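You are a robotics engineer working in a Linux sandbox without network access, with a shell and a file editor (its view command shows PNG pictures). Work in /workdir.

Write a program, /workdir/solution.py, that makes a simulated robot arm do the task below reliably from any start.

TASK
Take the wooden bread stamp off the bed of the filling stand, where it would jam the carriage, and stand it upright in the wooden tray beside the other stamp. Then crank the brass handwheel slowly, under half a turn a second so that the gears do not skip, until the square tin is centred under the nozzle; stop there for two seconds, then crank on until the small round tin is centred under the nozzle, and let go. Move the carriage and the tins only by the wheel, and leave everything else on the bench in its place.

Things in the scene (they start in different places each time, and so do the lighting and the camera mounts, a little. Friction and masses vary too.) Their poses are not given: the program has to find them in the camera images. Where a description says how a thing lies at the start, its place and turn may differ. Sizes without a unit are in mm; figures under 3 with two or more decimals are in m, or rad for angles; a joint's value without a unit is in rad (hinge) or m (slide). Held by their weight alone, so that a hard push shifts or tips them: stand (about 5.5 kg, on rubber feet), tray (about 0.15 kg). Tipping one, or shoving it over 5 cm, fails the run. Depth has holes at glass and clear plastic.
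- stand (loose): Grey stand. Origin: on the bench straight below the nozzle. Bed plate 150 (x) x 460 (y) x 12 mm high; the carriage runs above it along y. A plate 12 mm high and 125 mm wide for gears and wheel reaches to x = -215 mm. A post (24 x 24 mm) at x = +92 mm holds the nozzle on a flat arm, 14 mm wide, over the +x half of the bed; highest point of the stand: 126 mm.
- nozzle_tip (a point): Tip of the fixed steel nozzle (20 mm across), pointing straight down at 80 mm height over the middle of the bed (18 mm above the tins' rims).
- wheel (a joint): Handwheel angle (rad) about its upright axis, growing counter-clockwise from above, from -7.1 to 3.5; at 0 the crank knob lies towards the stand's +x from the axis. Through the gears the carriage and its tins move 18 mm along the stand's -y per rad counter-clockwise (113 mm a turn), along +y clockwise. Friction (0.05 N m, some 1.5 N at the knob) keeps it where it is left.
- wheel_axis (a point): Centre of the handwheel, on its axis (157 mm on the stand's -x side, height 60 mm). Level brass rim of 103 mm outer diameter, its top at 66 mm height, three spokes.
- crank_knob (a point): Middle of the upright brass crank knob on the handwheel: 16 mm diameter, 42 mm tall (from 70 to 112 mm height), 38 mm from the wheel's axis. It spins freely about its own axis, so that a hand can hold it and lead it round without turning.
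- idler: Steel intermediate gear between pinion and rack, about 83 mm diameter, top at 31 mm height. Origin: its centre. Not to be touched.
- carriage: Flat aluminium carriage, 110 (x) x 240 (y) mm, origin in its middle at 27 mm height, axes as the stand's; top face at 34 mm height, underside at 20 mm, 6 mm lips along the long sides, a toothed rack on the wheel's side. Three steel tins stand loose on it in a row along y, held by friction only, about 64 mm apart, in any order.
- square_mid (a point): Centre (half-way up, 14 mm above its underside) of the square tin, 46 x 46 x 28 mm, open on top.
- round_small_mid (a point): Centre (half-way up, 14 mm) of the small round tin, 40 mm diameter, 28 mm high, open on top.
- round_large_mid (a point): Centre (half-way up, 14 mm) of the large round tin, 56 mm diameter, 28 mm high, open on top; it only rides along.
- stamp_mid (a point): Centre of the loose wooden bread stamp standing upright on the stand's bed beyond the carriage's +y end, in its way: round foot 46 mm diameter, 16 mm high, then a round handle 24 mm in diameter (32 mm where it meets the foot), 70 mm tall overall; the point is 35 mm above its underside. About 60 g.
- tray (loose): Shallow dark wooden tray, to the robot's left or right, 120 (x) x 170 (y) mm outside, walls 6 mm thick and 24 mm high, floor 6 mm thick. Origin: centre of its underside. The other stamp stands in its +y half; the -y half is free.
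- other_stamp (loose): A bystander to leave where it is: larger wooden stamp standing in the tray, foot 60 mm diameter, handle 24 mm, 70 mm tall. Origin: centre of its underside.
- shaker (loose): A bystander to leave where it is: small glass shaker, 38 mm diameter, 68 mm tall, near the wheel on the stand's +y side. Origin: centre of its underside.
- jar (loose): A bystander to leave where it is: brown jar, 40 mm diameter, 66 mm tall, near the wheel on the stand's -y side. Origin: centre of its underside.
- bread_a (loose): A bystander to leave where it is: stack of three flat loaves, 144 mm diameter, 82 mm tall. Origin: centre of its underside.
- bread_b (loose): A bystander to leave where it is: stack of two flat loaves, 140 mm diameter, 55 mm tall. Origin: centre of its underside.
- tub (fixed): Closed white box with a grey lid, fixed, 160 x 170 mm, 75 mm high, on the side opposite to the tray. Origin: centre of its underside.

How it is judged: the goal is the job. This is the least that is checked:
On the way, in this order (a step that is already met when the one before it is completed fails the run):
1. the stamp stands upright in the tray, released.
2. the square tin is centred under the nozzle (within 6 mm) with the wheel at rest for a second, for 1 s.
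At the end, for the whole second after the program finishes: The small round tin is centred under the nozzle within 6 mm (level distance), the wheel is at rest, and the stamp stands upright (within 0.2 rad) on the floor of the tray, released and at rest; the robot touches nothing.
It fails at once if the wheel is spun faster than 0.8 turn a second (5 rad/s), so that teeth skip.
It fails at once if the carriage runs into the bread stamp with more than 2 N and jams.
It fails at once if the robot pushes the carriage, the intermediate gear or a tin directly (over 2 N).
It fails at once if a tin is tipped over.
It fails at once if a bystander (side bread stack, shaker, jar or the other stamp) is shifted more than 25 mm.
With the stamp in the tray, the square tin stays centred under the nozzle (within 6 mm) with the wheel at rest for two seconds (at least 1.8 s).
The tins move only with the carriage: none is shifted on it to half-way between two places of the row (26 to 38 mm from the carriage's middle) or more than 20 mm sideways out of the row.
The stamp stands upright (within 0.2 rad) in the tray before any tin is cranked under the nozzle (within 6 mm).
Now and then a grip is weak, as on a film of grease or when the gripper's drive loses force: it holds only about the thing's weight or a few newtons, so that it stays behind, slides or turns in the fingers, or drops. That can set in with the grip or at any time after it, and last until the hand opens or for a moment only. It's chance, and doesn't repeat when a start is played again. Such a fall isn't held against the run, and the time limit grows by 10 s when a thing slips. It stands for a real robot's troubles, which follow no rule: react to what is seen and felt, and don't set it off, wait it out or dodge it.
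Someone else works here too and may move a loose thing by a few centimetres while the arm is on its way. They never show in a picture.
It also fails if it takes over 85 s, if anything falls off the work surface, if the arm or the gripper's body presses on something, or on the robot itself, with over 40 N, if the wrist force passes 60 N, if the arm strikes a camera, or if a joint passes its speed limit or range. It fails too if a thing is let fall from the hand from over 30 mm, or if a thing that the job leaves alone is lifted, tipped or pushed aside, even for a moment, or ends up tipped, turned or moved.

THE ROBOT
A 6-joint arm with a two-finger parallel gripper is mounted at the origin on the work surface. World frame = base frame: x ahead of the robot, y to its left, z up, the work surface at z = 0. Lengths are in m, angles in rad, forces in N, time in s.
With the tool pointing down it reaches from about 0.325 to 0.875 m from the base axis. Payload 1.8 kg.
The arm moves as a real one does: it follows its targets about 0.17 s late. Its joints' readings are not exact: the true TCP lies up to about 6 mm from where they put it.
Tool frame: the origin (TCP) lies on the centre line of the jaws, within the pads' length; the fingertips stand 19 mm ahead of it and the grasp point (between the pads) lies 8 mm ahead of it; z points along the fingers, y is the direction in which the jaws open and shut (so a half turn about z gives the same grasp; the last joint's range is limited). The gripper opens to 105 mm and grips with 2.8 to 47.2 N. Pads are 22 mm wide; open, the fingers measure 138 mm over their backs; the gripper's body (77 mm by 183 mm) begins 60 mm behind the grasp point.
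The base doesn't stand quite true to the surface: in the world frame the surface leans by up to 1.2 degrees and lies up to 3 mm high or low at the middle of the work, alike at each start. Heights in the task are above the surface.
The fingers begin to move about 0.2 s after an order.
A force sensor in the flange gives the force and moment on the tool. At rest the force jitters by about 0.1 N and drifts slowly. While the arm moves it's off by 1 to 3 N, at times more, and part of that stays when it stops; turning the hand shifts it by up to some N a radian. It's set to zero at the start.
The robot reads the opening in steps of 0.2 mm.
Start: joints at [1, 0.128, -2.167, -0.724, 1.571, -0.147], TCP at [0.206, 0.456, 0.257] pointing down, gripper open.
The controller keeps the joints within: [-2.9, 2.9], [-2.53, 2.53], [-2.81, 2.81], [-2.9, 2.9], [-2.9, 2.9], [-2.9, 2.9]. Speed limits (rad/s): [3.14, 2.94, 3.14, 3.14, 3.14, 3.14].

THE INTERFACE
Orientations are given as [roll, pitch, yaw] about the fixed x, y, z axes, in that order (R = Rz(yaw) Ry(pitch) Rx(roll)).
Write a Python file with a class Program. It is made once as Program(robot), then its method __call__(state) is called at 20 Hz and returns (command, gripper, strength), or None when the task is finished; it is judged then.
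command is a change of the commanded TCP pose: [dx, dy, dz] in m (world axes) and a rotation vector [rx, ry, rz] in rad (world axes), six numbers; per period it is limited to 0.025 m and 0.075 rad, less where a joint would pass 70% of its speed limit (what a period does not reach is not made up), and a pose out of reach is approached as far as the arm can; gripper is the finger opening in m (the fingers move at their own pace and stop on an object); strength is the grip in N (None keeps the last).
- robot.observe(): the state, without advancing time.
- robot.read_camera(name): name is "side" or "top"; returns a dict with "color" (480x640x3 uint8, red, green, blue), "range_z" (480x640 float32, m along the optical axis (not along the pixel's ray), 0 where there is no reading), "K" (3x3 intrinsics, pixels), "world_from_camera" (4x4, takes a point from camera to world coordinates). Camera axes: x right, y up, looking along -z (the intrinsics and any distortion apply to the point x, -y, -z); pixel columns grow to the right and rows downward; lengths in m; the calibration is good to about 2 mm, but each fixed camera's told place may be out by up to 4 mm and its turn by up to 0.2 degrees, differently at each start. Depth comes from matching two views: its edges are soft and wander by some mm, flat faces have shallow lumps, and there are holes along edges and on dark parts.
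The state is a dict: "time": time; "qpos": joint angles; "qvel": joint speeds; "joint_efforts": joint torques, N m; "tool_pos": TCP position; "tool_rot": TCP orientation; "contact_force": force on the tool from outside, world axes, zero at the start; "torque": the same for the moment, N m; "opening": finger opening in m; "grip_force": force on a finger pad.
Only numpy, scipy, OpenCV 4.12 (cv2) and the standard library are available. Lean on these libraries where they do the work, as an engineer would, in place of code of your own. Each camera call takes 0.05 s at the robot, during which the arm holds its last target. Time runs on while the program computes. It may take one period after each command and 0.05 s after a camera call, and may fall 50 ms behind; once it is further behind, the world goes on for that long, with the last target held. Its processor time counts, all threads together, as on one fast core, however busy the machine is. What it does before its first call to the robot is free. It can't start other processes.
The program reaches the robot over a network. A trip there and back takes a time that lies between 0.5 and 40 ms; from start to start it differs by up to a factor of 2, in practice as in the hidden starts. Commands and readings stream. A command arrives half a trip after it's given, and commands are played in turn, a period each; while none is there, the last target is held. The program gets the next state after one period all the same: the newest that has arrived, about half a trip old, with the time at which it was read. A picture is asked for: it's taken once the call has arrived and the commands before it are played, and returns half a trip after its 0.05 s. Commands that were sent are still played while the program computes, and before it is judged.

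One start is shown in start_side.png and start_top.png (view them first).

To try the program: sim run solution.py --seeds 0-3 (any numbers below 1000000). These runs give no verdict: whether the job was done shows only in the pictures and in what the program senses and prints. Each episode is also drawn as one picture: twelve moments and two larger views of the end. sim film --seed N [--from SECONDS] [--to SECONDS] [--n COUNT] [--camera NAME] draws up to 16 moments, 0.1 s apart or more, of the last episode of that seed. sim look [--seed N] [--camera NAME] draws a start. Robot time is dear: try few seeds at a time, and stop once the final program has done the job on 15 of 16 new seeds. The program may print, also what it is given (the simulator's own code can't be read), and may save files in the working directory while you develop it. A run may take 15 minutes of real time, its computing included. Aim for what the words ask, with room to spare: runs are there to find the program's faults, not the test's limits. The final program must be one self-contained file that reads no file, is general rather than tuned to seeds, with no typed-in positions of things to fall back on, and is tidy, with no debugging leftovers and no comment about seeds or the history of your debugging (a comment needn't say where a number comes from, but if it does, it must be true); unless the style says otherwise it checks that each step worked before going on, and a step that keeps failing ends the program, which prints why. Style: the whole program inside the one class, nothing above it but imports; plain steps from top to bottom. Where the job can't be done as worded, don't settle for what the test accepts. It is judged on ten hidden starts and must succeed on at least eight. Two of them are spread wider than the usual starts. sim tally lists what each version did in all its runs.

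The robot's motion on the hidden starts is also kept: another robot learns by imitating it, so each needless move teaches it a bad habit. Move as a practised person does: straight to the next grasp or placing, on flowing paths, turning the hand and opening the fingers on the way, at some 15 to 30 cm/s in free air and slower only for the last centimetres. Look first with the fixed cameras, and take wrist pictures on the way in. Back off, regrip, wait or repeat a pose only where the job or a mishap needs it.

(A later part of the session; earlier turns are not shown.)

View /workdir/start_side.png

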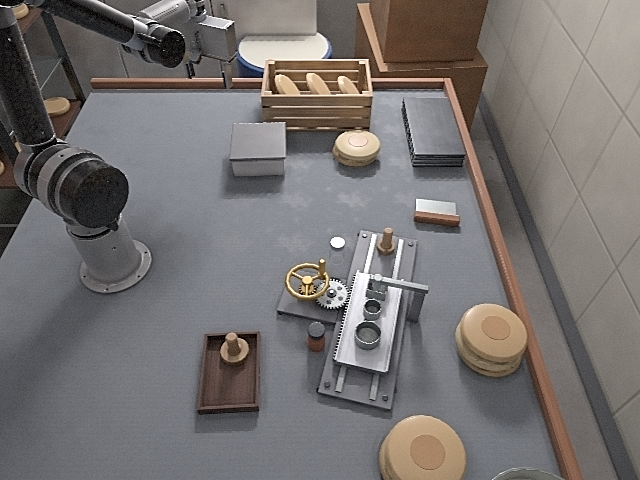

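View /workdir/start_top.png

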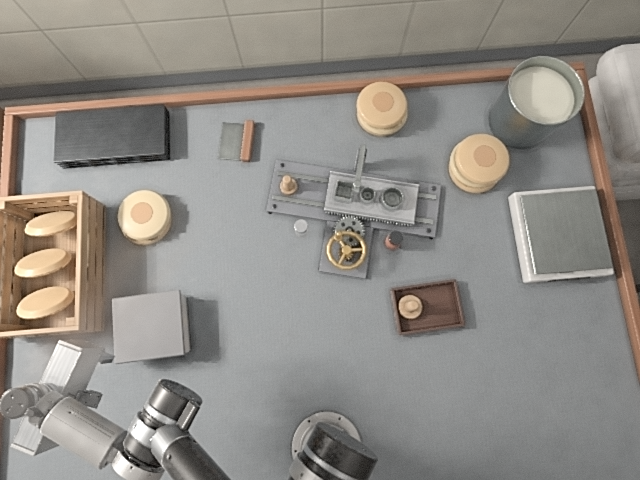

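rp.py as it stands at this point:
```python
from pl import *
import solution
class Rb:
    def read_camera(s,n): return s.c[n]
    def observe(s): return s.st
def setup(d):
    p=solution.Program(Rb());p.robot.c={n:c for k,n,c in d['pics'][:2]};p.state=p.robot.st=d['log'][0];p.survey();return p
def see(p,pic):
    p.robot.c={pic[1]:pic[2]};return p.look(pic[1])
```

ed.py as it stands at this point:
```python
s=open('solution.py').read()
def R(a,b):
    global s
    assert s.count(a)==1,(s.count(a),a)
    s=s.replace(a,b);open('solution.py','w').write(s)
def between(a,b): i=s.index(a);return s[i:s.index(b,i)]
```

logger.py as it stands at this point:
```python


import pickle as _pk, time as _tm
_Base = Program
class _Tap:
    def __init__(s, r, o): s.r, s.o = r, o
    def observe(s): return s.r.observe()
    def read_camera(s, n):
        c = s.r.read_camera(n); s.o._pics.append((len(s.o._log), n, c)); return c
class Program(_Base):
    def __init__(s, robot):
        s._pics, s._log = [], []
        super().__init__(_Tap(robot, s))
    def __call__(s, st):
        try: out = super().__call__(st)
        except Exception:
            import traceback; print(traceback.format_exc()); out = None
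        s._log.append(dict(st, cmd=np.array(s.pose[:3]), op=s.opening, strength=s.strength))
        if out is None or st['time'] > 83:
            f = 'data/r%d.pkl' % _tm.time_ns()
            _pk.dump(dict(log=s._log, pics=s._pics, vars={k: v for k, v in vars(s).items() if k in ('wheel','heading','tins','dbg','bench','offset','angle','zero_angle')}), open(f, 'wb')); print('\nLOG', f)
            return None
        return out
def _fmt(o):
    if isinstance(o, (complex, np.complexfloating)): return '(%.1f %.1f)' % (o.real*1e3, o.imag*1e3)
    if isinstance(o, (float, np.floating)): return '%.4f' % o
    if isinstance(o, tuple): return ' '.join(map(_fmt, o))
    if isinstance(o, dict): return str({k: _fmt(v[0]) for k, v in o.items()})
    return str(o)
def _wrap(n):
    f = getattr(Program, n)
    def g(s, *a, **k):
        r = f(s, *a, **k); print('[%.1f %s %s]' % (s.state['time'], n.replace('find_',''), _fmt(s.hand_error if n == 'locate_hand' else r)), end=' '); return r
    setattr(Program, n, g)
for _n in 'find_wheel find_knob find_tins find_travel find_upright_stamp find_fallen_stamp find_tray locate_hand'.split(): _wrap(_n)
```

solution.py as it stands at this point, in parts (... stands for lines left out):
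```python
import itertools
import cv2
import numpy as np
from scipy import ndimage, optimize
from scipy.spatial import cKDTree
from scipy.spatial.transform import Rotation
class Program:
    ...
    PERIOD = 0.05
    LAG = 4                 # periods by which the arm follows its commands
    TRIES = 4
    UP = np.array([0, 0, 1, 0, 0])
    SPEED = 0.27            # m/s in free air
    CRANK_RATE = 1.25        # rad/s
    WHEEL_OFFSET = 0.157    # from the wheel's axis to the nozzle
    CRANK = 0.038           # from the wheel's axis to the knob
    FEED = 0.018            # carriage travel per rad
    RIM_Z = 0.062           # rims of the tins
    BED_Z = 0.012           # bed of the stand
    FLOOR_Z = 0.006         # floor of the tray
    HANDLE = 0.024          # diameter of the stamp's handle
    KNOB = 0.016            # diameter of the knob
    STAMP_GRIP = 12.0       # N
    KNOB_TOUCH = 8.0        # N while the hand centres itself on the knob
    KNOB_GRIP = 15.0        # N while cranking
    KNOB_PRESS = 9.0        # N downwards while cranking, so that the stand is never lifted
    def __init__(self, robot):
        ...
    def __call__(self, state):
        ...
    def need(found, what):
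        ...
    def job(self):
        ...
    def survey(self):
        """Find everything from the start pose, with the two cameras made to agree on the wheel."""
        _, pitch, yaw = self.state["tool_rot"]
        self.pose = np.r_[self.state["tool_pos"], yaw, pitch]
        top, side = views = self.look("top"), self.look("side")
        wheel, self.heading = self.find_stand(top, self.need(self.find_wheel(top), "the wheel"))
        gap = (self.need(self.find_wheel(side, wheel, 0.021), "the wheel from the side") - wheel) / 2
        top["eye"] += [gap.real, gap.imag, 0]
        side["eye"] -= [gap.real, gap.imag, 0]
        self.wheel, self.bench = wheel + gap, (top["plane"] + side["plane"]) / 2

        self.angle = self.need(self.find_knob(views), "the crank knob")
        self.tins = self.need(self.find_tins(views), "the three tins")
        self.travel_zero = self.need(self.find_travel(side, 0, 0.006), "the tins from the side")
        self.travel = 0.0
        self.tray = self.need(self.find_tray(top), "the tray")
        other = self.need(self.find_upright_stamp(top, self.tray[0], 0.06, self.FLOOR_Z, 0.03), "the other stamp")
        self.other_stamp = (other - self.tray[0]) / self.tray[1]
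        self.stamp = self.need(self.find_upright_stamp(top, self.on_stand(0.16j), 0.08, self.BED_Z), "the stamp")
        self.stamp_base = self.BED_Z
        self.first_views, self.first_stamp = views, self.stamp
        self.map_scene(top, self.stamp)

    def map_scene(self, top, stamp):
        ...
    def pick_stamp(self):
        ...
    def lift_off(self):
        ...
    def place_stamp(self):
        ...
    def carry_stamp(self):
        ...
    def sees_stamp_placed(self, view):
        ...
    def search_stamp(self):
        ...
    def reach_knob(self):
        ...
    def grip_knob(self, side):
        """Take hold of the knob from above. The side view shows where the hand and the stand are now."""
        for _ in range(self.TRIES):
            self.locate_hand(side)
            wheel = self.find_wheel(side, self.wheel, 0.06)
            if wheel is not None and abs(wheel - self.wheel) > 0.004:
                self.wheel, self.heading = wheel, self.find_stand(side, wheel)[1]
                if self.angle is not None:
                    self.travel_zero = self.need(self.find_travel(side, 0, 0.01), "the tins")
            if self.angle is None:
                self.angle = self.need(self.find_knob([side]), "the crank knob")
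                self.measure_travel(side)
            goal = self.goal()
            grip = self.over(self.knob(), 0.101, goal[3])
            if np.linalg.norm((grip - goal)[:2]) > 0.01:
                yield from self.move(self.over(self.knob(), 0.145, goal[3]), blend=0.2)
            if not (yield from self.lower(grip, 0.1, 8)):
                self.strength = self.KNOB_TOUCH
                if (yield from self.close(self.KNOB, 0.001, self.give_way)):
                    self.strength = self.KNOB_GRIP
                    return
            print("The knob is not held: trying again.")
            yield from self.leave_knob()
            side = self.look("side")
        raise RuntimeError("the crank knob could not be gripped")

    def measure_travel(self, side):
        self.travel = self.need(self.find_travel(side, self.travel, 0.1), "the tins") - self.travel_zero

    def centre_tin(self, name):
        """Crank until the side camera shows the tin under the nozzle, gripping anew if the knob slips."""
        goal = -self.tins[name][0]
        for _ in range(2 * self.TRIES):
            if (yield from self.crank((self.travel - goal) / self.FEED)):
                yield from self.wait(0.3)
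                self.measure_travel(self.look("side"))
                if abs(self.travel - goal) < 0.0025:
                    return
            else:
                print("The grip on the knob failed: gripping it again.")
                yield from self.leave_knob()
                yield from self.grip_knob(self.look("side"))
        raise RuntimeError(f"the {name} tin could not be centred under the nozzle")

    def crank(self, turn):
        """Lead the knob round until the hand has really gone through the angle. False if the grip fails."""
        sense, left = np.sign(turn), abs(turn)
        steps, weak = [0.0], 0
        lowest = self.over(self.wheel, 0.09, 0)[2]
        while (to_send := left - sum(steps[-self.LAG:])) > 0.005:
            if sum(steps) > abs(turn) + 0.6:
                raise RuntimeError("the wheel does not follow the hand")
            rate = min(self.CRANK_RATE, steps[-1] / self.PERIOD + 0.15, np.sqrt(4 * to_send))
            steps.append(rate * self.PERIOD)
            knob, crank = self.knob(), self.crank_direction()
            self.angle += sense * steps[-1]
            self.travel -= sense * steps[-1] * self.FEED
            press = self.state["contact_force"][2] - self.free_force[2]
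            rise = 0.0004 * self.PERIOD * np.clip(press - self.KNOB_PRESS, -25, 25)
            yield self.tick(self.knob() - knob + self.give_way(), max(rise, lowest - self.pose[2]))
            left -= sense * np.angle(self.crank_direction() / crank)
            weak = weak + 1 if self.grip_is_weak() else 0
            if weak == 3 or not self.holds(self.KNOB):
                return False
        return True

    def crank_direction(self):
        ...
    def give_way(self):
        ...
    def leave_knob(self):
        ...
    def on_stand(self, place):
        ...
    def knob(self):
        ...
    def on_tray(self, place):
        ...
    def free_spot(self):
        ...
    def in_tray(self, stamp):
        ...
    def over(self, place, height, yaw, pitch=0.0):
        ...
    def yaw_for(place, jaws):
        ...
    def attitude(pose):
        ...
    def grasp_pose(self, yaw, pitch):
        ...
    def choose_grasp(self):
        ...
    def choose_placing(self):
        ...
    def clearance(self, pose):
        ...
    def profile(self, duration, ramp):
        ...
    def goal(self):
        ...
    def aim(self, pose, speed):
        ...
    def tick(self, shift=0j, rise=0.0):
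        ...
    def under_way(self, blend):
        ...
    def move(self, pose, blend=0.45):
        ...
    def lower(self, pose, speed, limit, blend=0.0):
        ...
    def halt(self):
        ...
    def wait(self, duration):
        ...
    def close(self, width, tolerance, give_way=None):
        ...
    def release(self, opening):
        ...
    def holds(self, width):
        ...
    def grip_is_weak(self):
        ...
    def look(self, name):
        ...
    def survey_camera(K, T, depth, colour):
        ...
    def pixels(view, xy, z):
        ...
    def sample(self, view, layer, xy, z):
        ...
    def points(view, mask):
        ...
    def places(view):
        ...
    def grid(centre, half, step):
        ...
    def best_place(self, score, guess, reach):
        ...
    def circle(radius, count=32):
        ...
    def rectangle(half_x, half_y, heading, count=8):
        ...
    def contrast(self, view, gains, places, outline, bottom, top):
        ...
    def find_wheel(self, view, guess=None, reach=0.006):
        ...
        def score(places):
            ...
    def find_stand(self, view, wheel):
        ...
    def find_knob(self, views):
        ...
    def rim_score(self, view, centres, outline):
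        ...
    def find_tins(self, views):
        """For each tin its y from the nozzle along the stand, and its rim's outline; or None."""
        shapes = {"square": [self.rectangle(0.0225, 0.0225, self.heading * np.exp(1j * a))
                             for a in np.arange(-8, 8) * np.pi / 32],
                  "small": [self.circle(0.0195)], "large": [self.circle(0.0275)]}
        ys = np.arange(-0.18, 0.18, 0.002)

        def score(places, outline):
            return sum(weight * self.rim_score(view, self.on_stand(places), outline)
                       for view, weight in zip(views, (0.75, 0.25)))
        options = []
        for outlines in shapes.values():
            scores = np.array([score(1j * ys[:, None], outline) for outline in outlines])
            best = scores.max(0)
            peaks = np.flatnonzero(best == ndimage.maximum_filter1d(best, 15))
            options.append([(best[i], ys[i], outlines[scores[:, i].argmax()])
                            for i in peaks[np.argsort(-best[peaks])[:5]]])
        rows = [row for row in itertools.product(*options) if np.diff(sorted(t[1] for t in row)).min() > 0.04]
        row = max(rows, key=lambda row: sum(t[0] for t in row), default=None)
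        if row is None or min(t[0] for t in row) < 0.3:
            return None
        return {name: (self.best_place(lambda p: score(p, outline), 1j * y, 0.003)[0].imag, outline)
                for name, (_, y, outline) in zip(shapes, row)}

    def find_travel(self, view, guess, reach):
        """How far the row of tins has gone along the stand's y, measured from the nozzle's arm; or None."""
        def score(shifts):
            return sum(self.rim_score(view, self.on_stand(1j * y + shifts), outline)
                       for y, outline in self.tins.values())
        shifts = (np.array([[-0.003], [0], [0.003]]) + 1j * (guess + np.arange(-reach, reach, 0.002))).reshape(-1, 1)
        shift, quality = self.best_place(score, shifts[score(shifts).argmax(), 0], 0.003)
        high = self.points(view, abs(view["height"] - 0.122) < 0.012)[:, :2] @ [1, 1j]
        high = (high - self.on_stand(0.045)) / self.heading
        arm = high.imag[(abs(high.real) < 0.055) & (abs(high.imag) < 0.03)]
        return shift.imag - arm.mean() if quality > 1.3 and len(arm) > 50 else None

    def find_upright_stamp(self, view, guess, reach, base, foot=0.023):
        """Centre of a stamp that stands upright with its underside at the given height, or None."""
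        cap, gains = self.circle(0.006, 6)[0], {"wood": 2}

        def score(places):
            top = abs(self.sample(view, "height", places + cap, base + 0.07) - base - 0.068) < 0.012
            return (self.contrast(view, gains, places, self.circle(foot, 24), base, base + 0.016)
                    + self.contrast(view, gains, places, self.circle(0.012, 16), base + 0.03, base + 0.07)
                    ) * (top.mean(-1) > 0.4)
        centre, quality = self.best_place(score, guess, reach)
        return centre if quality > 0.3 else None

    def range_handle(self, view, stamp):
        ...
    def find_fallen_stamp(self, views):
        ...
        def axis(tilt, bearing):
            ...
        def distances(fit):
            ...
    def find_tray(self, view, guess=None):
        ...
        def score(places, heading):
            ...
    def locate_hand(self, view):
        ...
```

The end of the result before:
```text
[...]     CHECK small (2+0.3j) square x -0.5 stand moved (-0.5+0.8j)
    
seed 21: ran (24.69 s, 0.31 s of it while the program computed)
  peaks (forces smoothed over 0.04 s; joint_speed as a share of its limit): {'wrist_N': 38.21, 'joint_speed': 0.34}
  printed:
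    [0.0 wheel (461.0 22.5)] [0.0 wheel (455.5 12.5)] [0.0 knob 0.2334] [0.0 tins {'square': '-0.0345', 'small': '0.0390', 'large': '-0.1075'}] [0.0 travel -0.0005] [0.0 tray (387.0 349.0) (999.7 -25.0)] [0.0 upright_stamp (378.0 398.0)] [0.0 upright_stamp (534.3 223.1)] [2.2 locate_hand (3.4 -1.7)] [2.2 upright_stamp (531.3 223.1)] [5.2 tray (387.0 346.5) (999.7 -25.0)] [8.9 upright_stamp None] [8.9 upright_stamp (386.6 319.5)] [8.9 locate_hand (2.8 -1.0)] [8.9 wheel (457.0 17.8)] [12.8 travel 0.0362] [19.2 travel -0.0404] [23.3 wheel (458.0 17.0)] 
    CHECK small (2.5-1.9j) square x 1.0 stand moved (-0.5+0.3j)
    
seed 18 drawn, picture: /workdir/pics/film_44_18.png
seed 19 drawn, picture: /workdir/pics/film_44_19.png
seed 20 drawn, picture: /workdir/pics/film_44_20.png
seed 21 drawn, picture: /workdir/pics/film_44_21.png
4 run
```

```bash
cd /workdir; cat > v17.py <<'E'
from rp import *
I=[];ims=[]
for s in [4,5,6,7,8,9,10,12,13,14,16,18,19,20,21]:
    d,L=run(s);p=setup(d);o=[]
    pics=[d['pics'][1]]+[x for x in d['pics'] if abs(L['opening'][x[0]]-.0157)<.001]
    yl=min(y for y,_ in p.tins.values());ye=-.0314-.018*p.angle-.12
    for j,pic in enumerate(pics):
        v=see(p,pic);t0=p.find_travel(v,.03,.1)
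        if j==0: kin=0;v0=v
        else:
            a=np.angle((complex(*L['tool_pos'][pic[0]][:2])+he-p.wheel)/p.heading)-p.angle;kin=-.018*a;kin+=round((t0-kin)/.1131)*.1131
        if j==0:
            q=[x for x in d['pics'] if x[1]=='side' and x[0]<pics[1][0]][-1];p.robot.st=d['log'][q[0]];p.locate_hand(see(p,q));he=p.hand_error
        hi=(p.points(v,abs(v['height']-.122)<.012)[:,:2]@[1,1j]-p.on_stand(.045))/p.heading;arm=hi.imag[(abs(hi.real)<.055)&(abs(hi.imag)<.03)].mean()
        r=[]
        for y0,hx,hy,z in((yl,.03,.028,.062),(ye+.003,.045,.012,.034)):
            x,y=np.mgrid[-hx:hx:.001,-hy:hy:.0005];T=p.sample(v0,'grey',p.on_stand(x+1j*(y+y0)),z)
            x,y=np.mgrid[-hx:hx:.001,-hy-.015:hy+.015:.0005];S=p.sample(v,'grey',p.on_stand(x+1j*(y+y0+kin)),z)
            m=cv2.matchTemplate(np.diff(S),np.diff(T),cv2.TM_CCOEFF_NORMED)[0];r+=[m.argmax()*.5-15,m.max()]
        o.append('rim %+.1f arm %+.1f ncc %+.1f(%.1f) end %+.1f(%.1f)'%((t0+arm-kin)*1e3,arm*1e3,*r))
        if s in(19,12) and j in(0,1):
            ts=kin+np.arange(-.015,.015,.0005);I.append(plot((ts-kin)*1e3,np.array([p.rim_score(v,p.on_stand(1j*(y+ts[:,None])),ol) for y,ol in p.tins.values()]).T,str(s),480,300))
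            u,w=proj(pic[2],np.array([p.on_stand(-.03j).real,p.on_stand(-.03j).imag,.06]));ims.append(cv2.resize(cv2.getRectSubPix(pic[2]['color'][...,::-1].copy(),(110,110),(u,w)),(480,480),interpolation=cv2.INTER_CUBIC))
    print(s,o[0][:18],'|',' | '.join(o[1:2]+o[-1:]))
cv2.imwrite('pics/o.png',np.vstack([np.hstack(ims),np.hstack(I)]))
E
python3 v17.py
```

View /workdir/pics/o.png

```text
4 rim -1.5 arm -2.0  | rim -1.4 arm -2.6 ncc -1.5(0.4) end -1.0(0.8) | rim -1.5 arm -3.0 ncc -1.0(0.5) end -0.5(0.8)
5 rim -3.0 arm -4.5  | rim -3.5 arm -4.6 ncc -0.5(0.3) end +0.0(0.9) | rim -3.0 arm -3.9 ncc +0.0(0.5) end -0.5(0.7)
6 rim -3.0 arm -6.2  | rim -5.7 arm -6.0 ncc -0.5(0.3) end -1.0(0.7) | rim -6.5 arm -5.4 ncc -1.0(0.4) end -1.5(0.9)
7 rim +0.0 arm -2.1  | rim -0.3 arm -1.7 ncc +1.0(0.4) end +0.0(0.8) | rim +1.2 arm -1.0 ncc +1.0(0.5) end +1.5(0.8)
8 rim -2.0 arm -2.5  | rim -1.8 arm -4.0 ncc +0.0(0.6) end +0.0(0.9) | rim -0.8 arm -2.4 ncc +1.5(0.7) end +1.5(0.8)
9 rim -3.0 arm -6.4  | rim -2.6 arm -5.5 ncc +0.5(0.6) end +0.5(0.9) | rim -3.6 arm -5.0 ncc +0.0(0.4) end -1.0(0.7)
10 rim -0.5 arm -2.6  | rim -0.4 arm -0.5 ncc -0.5(0.7) end +0.5(0.8) | rim +0.5 arm -1.0 ncc +0.5(0.5) end +1.0(1.0)
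12 rim -1.5 arm -3.6  | rim -1.9 arm -2.4 ncc +0.5(0.5) end +0.5(0.8) | rim -2.4 arm -3.0 ncc -0.5(0.5) end -1.0(0.6)
13 rim -2.0 arm -6.1  | rim -1.9 arm -4.5 ncc +0.0(0.7) end -0.5(0.6) | rim -2.4 arm -6.2 ncc -1.0(0.4) end -0.5(0.8)
14 rim -2.5 arm -5.4  | rim -1.2 arm -4.0 ncc +0.5(0.3) end +1.0(0.8) | rim -4.3 arm -4.2 ncc -1.0(0.5) end -2.0(0.7)
16 rim -1.5 arm -2.6  | rim -2.8 arm -3.5 ncc -1.5(0.6) end -2.0(0.8) | rim -3.0 arm -3.1 ncc -1.0(0.8) end +0.0(0.7)
18 rim -4.5 arm -5.6  | rim -5.2 arm -5.9 ncc -1.0(0.3) end -0.5(0.7) | rim -4.9 arm -5.6 ncc -1.0(0.5) end +0.0(0.5)
19 rim -8.0 arm -2.3  | rim -3.6 arm -2.4 ncc -5.5(0.3) end -1.5(0.7) | rim +2.0 arm -3.2 ncc +2.0(0.4) end +3.5(0.8)
20 rim -1.0 arm -2.3  | rim -1.0 arm -3.2 ncc +0.0(0.5) end +2.0(0.8) | rim -1.3 arm -3.4 ncc -1.0(0.5) end +0.0(1.0)
21 rim +0.0 arm +0.5  | rim +1.7 arm +0.0 ncc -0.5(0.5) end +0.0(0.9) | rim +2.2 arm +0.8 ncc +1.5(0.6) end +1.0(0.8)
```

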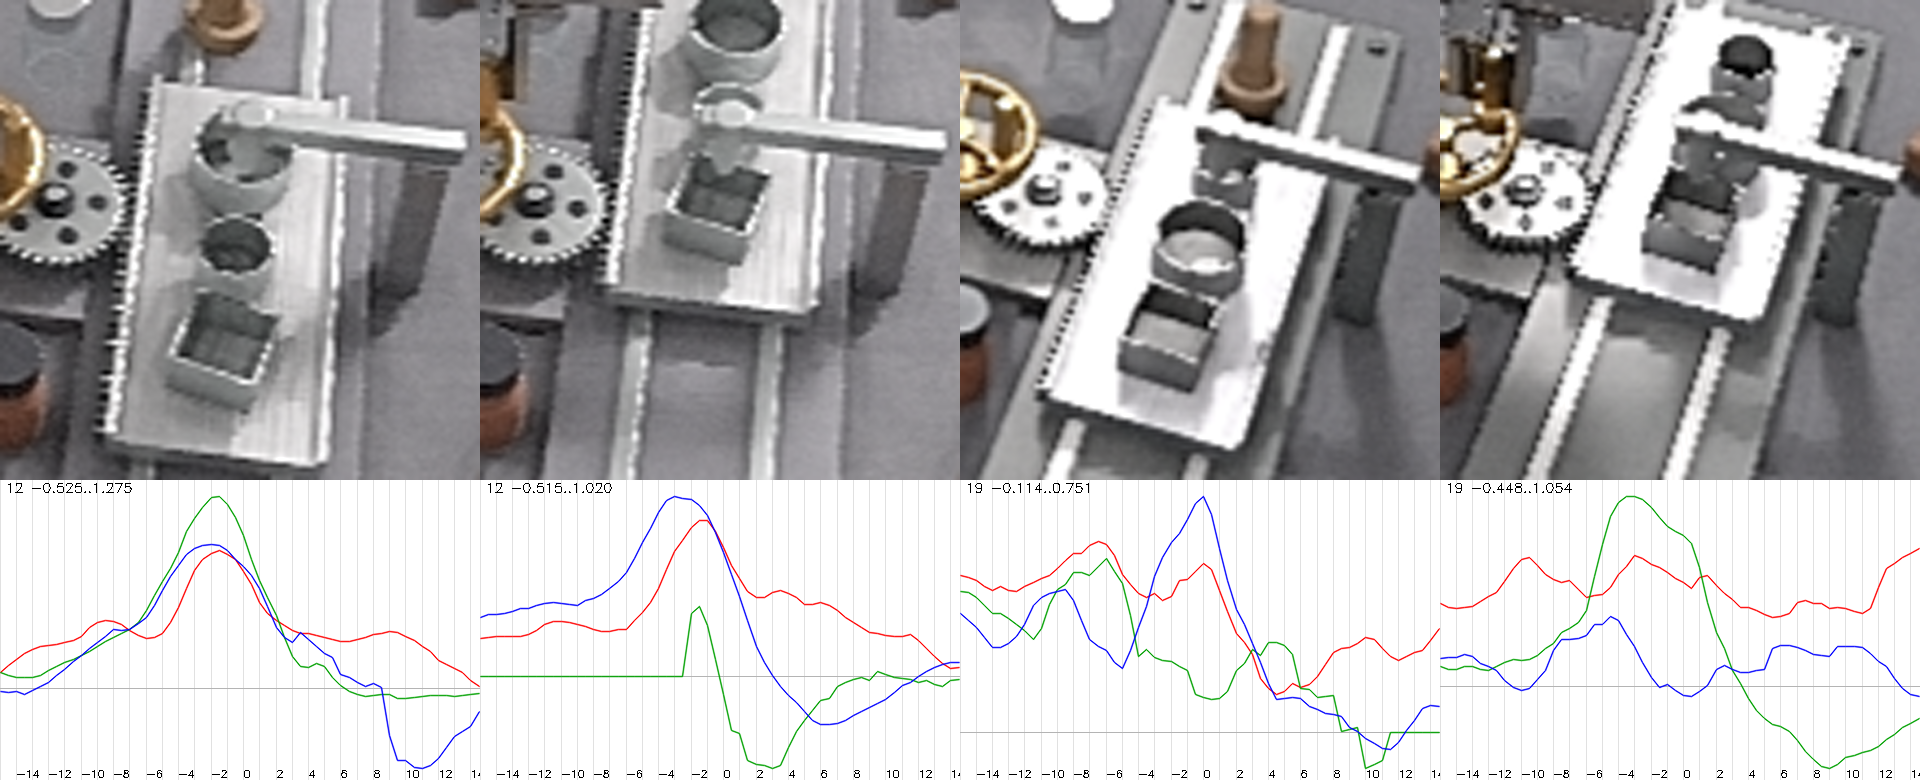

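```bash
cd /workdir; python3 - <<'E'
import ed
from ed import R,between
R(between('    def find_travel','    def find_upright'),'''    def carriage_end(self, view):
        """Rough place, in the stand's frame, of the step up from the bed to the carriage's -y end."""
        ys = np.arange(-0.25, 0.02, 0.001)
        height = self.sample(view, "height", self.on_stand(np.linspace(-0.045, 0.045, 20) + 1j * ys[:, None]), 0.023)
        return 1j * ys[ndimage.gaussian_filter1d(np.clip(height, 0.015, 0.031).mean(-1), 5, order=1).argmax()]

    def edge_patch(self, view, place, half_x, half_y, z):
        """The brightness slope along the stand's y over a level patch of the stand."""
        x, y = np.mgrid[-half_x:half_x:0.001, -half_y:half_y:0.0005]
        return np.diff(self.sample(view, "grey", self.on_stand(place + x + 1j * y), z))

    def learn_marks(self, view):
        """How the carriage's end and the nozzle's arm look before cranking: place, half width, height, patch."""
        marks = (self.carriage_end(view), 0.045, 0.034), (0.08 + 0j, 0.018, 0.126)
        return [(place, half_x, z, self.edge_patch(view, place, half_x, 0.012, z)) for place, half_x, z in marks]

    def find_travel(self, view):
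        """How far the carriage has gone along the stand's y since the first look, against the nozzle; or None."""
        shifts = []
        guesses = self.carriage_end(view) - self.marks[0][0], 0j
        for guess, (place, half_x, z, patch) in zip(guesses, self.marks):
            strip = self.edge_patch(view, place + guess, half_x, 0.02, z)
            match = cv2.matchTemplate(strip, patch, cv2.TM_CCOEFF_NORMED)
            if match.max() < 0.25:
                return None
            shifts.append(guess.imag + match.argmax() * 0.0005 - 0.008)
        return shifts[0] - shifts[1]

''')
R(between('        self.travel_zero = self.need(self.find_travel(side, 0, 0.006)','        self.tray = self.need'),'        self.marks, self.travel = self.learn_marks(side), 0.0\n')
R(between('                if self.angle is not None:','            if self.angle is None'),'')
R(between('    def measure_travel','    def centre_tin'),'')
R('self.measure_travel(side)','self.travel = self.need(self.find_travel(side), "the carriage")')
R('self.measure_travel(self.look("side"))','self.travel = self.need(self.find_travel(self.look("side")), "the carriage")')
R('            self.travel -= sense * steps[-1] * self.FEED\n','')
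R(between('        return {name: (self.best_place','    def carriage_end'),'''        return {name: self.best_place(lambda p: self.rim_score(views[0], self.on_stand(p), outline), 1j * y, 0.003)[0].imag
                for name, (_, y, outline) in zip(shapes, row)}

''')
R("along the stand, and its rim's outline; or None","along the stand, or None")
R('-self.tins[name][0]','-self.tins[name]')
E
sed -i 's/_fmt(v\[0\]) for k/_fmt(v) for k/' logger.py
cat > v18.py <<'E'
from rp import *
ims=[];mt=cv2.matchTemplate;Q=[]
def m2(*a):
    r=mt(*a);Q.append((r.argmax()*.5-8,r.max()));return r
cv2.matchTemplate=m2
for s in sys.argv[1:]:
    d,L=run(s);p=setup(d);o=[]
    pics=[x for x in d['pics'] if abs(L['opening'][x[0]]-.0157)<.001]
    if pics:
        q=[x for x in d['pics'] if x[1]=='side' and x[0]<pics[0][0]][-1];p.robot.st=d['log'][q[0]];p.locate_hand(see(p,q));he=p.hand_error
    for pic in pics[:1]+pics[-1:]:
        Q.clear();t0=p.find_travel(see(p,pic))
        if t0 is None: o.append('None');continue
        kin=-.018*(np.angle((complex(*L['tool_pos'][pic[0]][:2])+he-p.wheel)/p.heading)-p.angle);kin+=round((t0-kin)/.1131)*.1131
        o.append('vis-kin %+.1f end %+.1f(%.2f) arm %+.1f(%.2f)'%((t0-kin)*1e3,*Q[0],*Q[1]))
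    print(s,' | '.join(o))
    v=p.first_views[0];x,y=np.mgrid[.04:-.04:-.0005,.08:-.15:-.0005];g=p.sample(v,'grey',p.on_stand(x+1j*y),.062);im=cv2.cvtColor(cv2.normalize(g,None,0,255,cv2.NORM_MINMAX).astype(np.uint8),8)
    for n,r,c in(('small',.02,(0,0,255)),('large',.028,(0,200,0)),('square',.023,(255,0,0))):
        for e in p.circle(r,4 if n=='square' else 12)[0]: cv2.circle(im,(round((.08-p.tins[n]-e.imag)*2000),round(80-e.real*2000)),2,c,-1)
    cv2.putText(im,s,(2,15),0,.6,(0,255,255));ims.append(im)
ims+=[ims[0]*0]*(-len(ims)%4)
cv2.imwrite('pics/o.png',np.vstack([np.hstack(ims[i:i+4]) for i in range(0,len(ims),4)]))
E
python3 v18.py $(seq 0 21)
```

View /workdir/pics/o.png

```text
0 vis-kin +3.1 end +0.5(0.90) arm +0.0(0.97) | vis-kin +4.0 end +0.0(0.68) arm +0.0(0.81)
1 vis-kin +3.2 end +1.5(0.40) arm +6.0(0.63) | vis-kin +3.2 end +1.5(0.40) arm +6.0(0.63)
2 vis-kin +17.7 end +2.5(0.54) arm +0.0(0.54) | vis-kin +17.7 end +2.5(0.54) arm +0.0(0.54)
3 vis-kin +1.4 end +2.0(0.60) arm +0.0(1.00) | vis-kin +1.0 end +1.5(0.77) arm +0.0(1.00)
4 vis-kin -0.9 end -3.5(0.82) arm +0.0(0.99) | vis-kin -0.5 end -0.5(0.81) arm +0.0(1.00)
5 vis-kin +0.0 end +1.0(0.87) arm +0.0(1.00) | vis-kin -0.5 end -1.5(0.63) arm +0.0(1.00)
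6 vis-kin -1.2 end -1.5(0.62) arm +0.0(0.97) | vis-kin -1.5 end +1.0(0.85) arm +0.0(0.92)
7 vis-kin +0.2 end +0.5(0.78) arm +0.0(1.00) | vis-kin +1.7 end +4.0(0.84) arm +0.0(1.00)
8 vis-kin +0.2 end +0.5(0.86) arm +0.0(1.00) | vis-kin +1.2 end +1.5(0.76) arm +0.0(1.00)
9 vis-kin +0.4 end -1.5(0.89) arm +0.0(1.00) | vis-kin -1.1 end -4.0(0.66) arm +0.0(1.00)
10 vis-kin +0.1 end +1.5(0.82) arm +0.0(0.99) | vis-kin +1.0 end +0.0(0.96) arm +0.0(1.00)
11 
12 vis-kin +0.1 end -0.5(0.70) arm +0.0(1.00) | vis-kin -1.4 end -1.0(0.61) arm +0.0(1.00)
13 vis-kin -0.4 end -1.0(0.61) arm +0.0(0.98) | vis-kin -0.4 end -1.0(0.81) arm +0.0(0.98)
14 vis-kin +1.3 end -0.5(0.84) arm +0.0(1.00) | vis-kin -2.3 end -1.0(0.72) arm +0.0(1.00)
15 vis-kin +2.3 end +1.5(0.75) arm +0.0(0.91) | vis-kin +2.3 end +1.5(0.75) arm +0.0(0.91)
16 vis-kin -1.8 end -1.0(0.75) arm +0.0(1.00) | vis-kin +0.0 end +1.0(0.73) arm +0.0(1.00)
17 
18 vis-kin -0.2 end -1.5(0.70) arm +0.0(0.99) | vis-kin +0.1 end +2.0(0.51) arm +0.0(0.99)
19 vis-kin -1.6 end +2.0(0.72) arm +0.0(0.92) | vis-kin +3.5 end +2.5(0.81) arm +0.0(0.96)
20 vis-kin +2.0 end +0.5(0.79) arm +0.0(1.00) | vis-kin +0.2 end +0.5(0.92) arm +0.0(1.00)
21 vis-kin +0.2 end +1.5(0.88) arm +0.0(1.00) | vis-kin +0.7 end +1.0(0.79) arm +0.0(1.00)
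```

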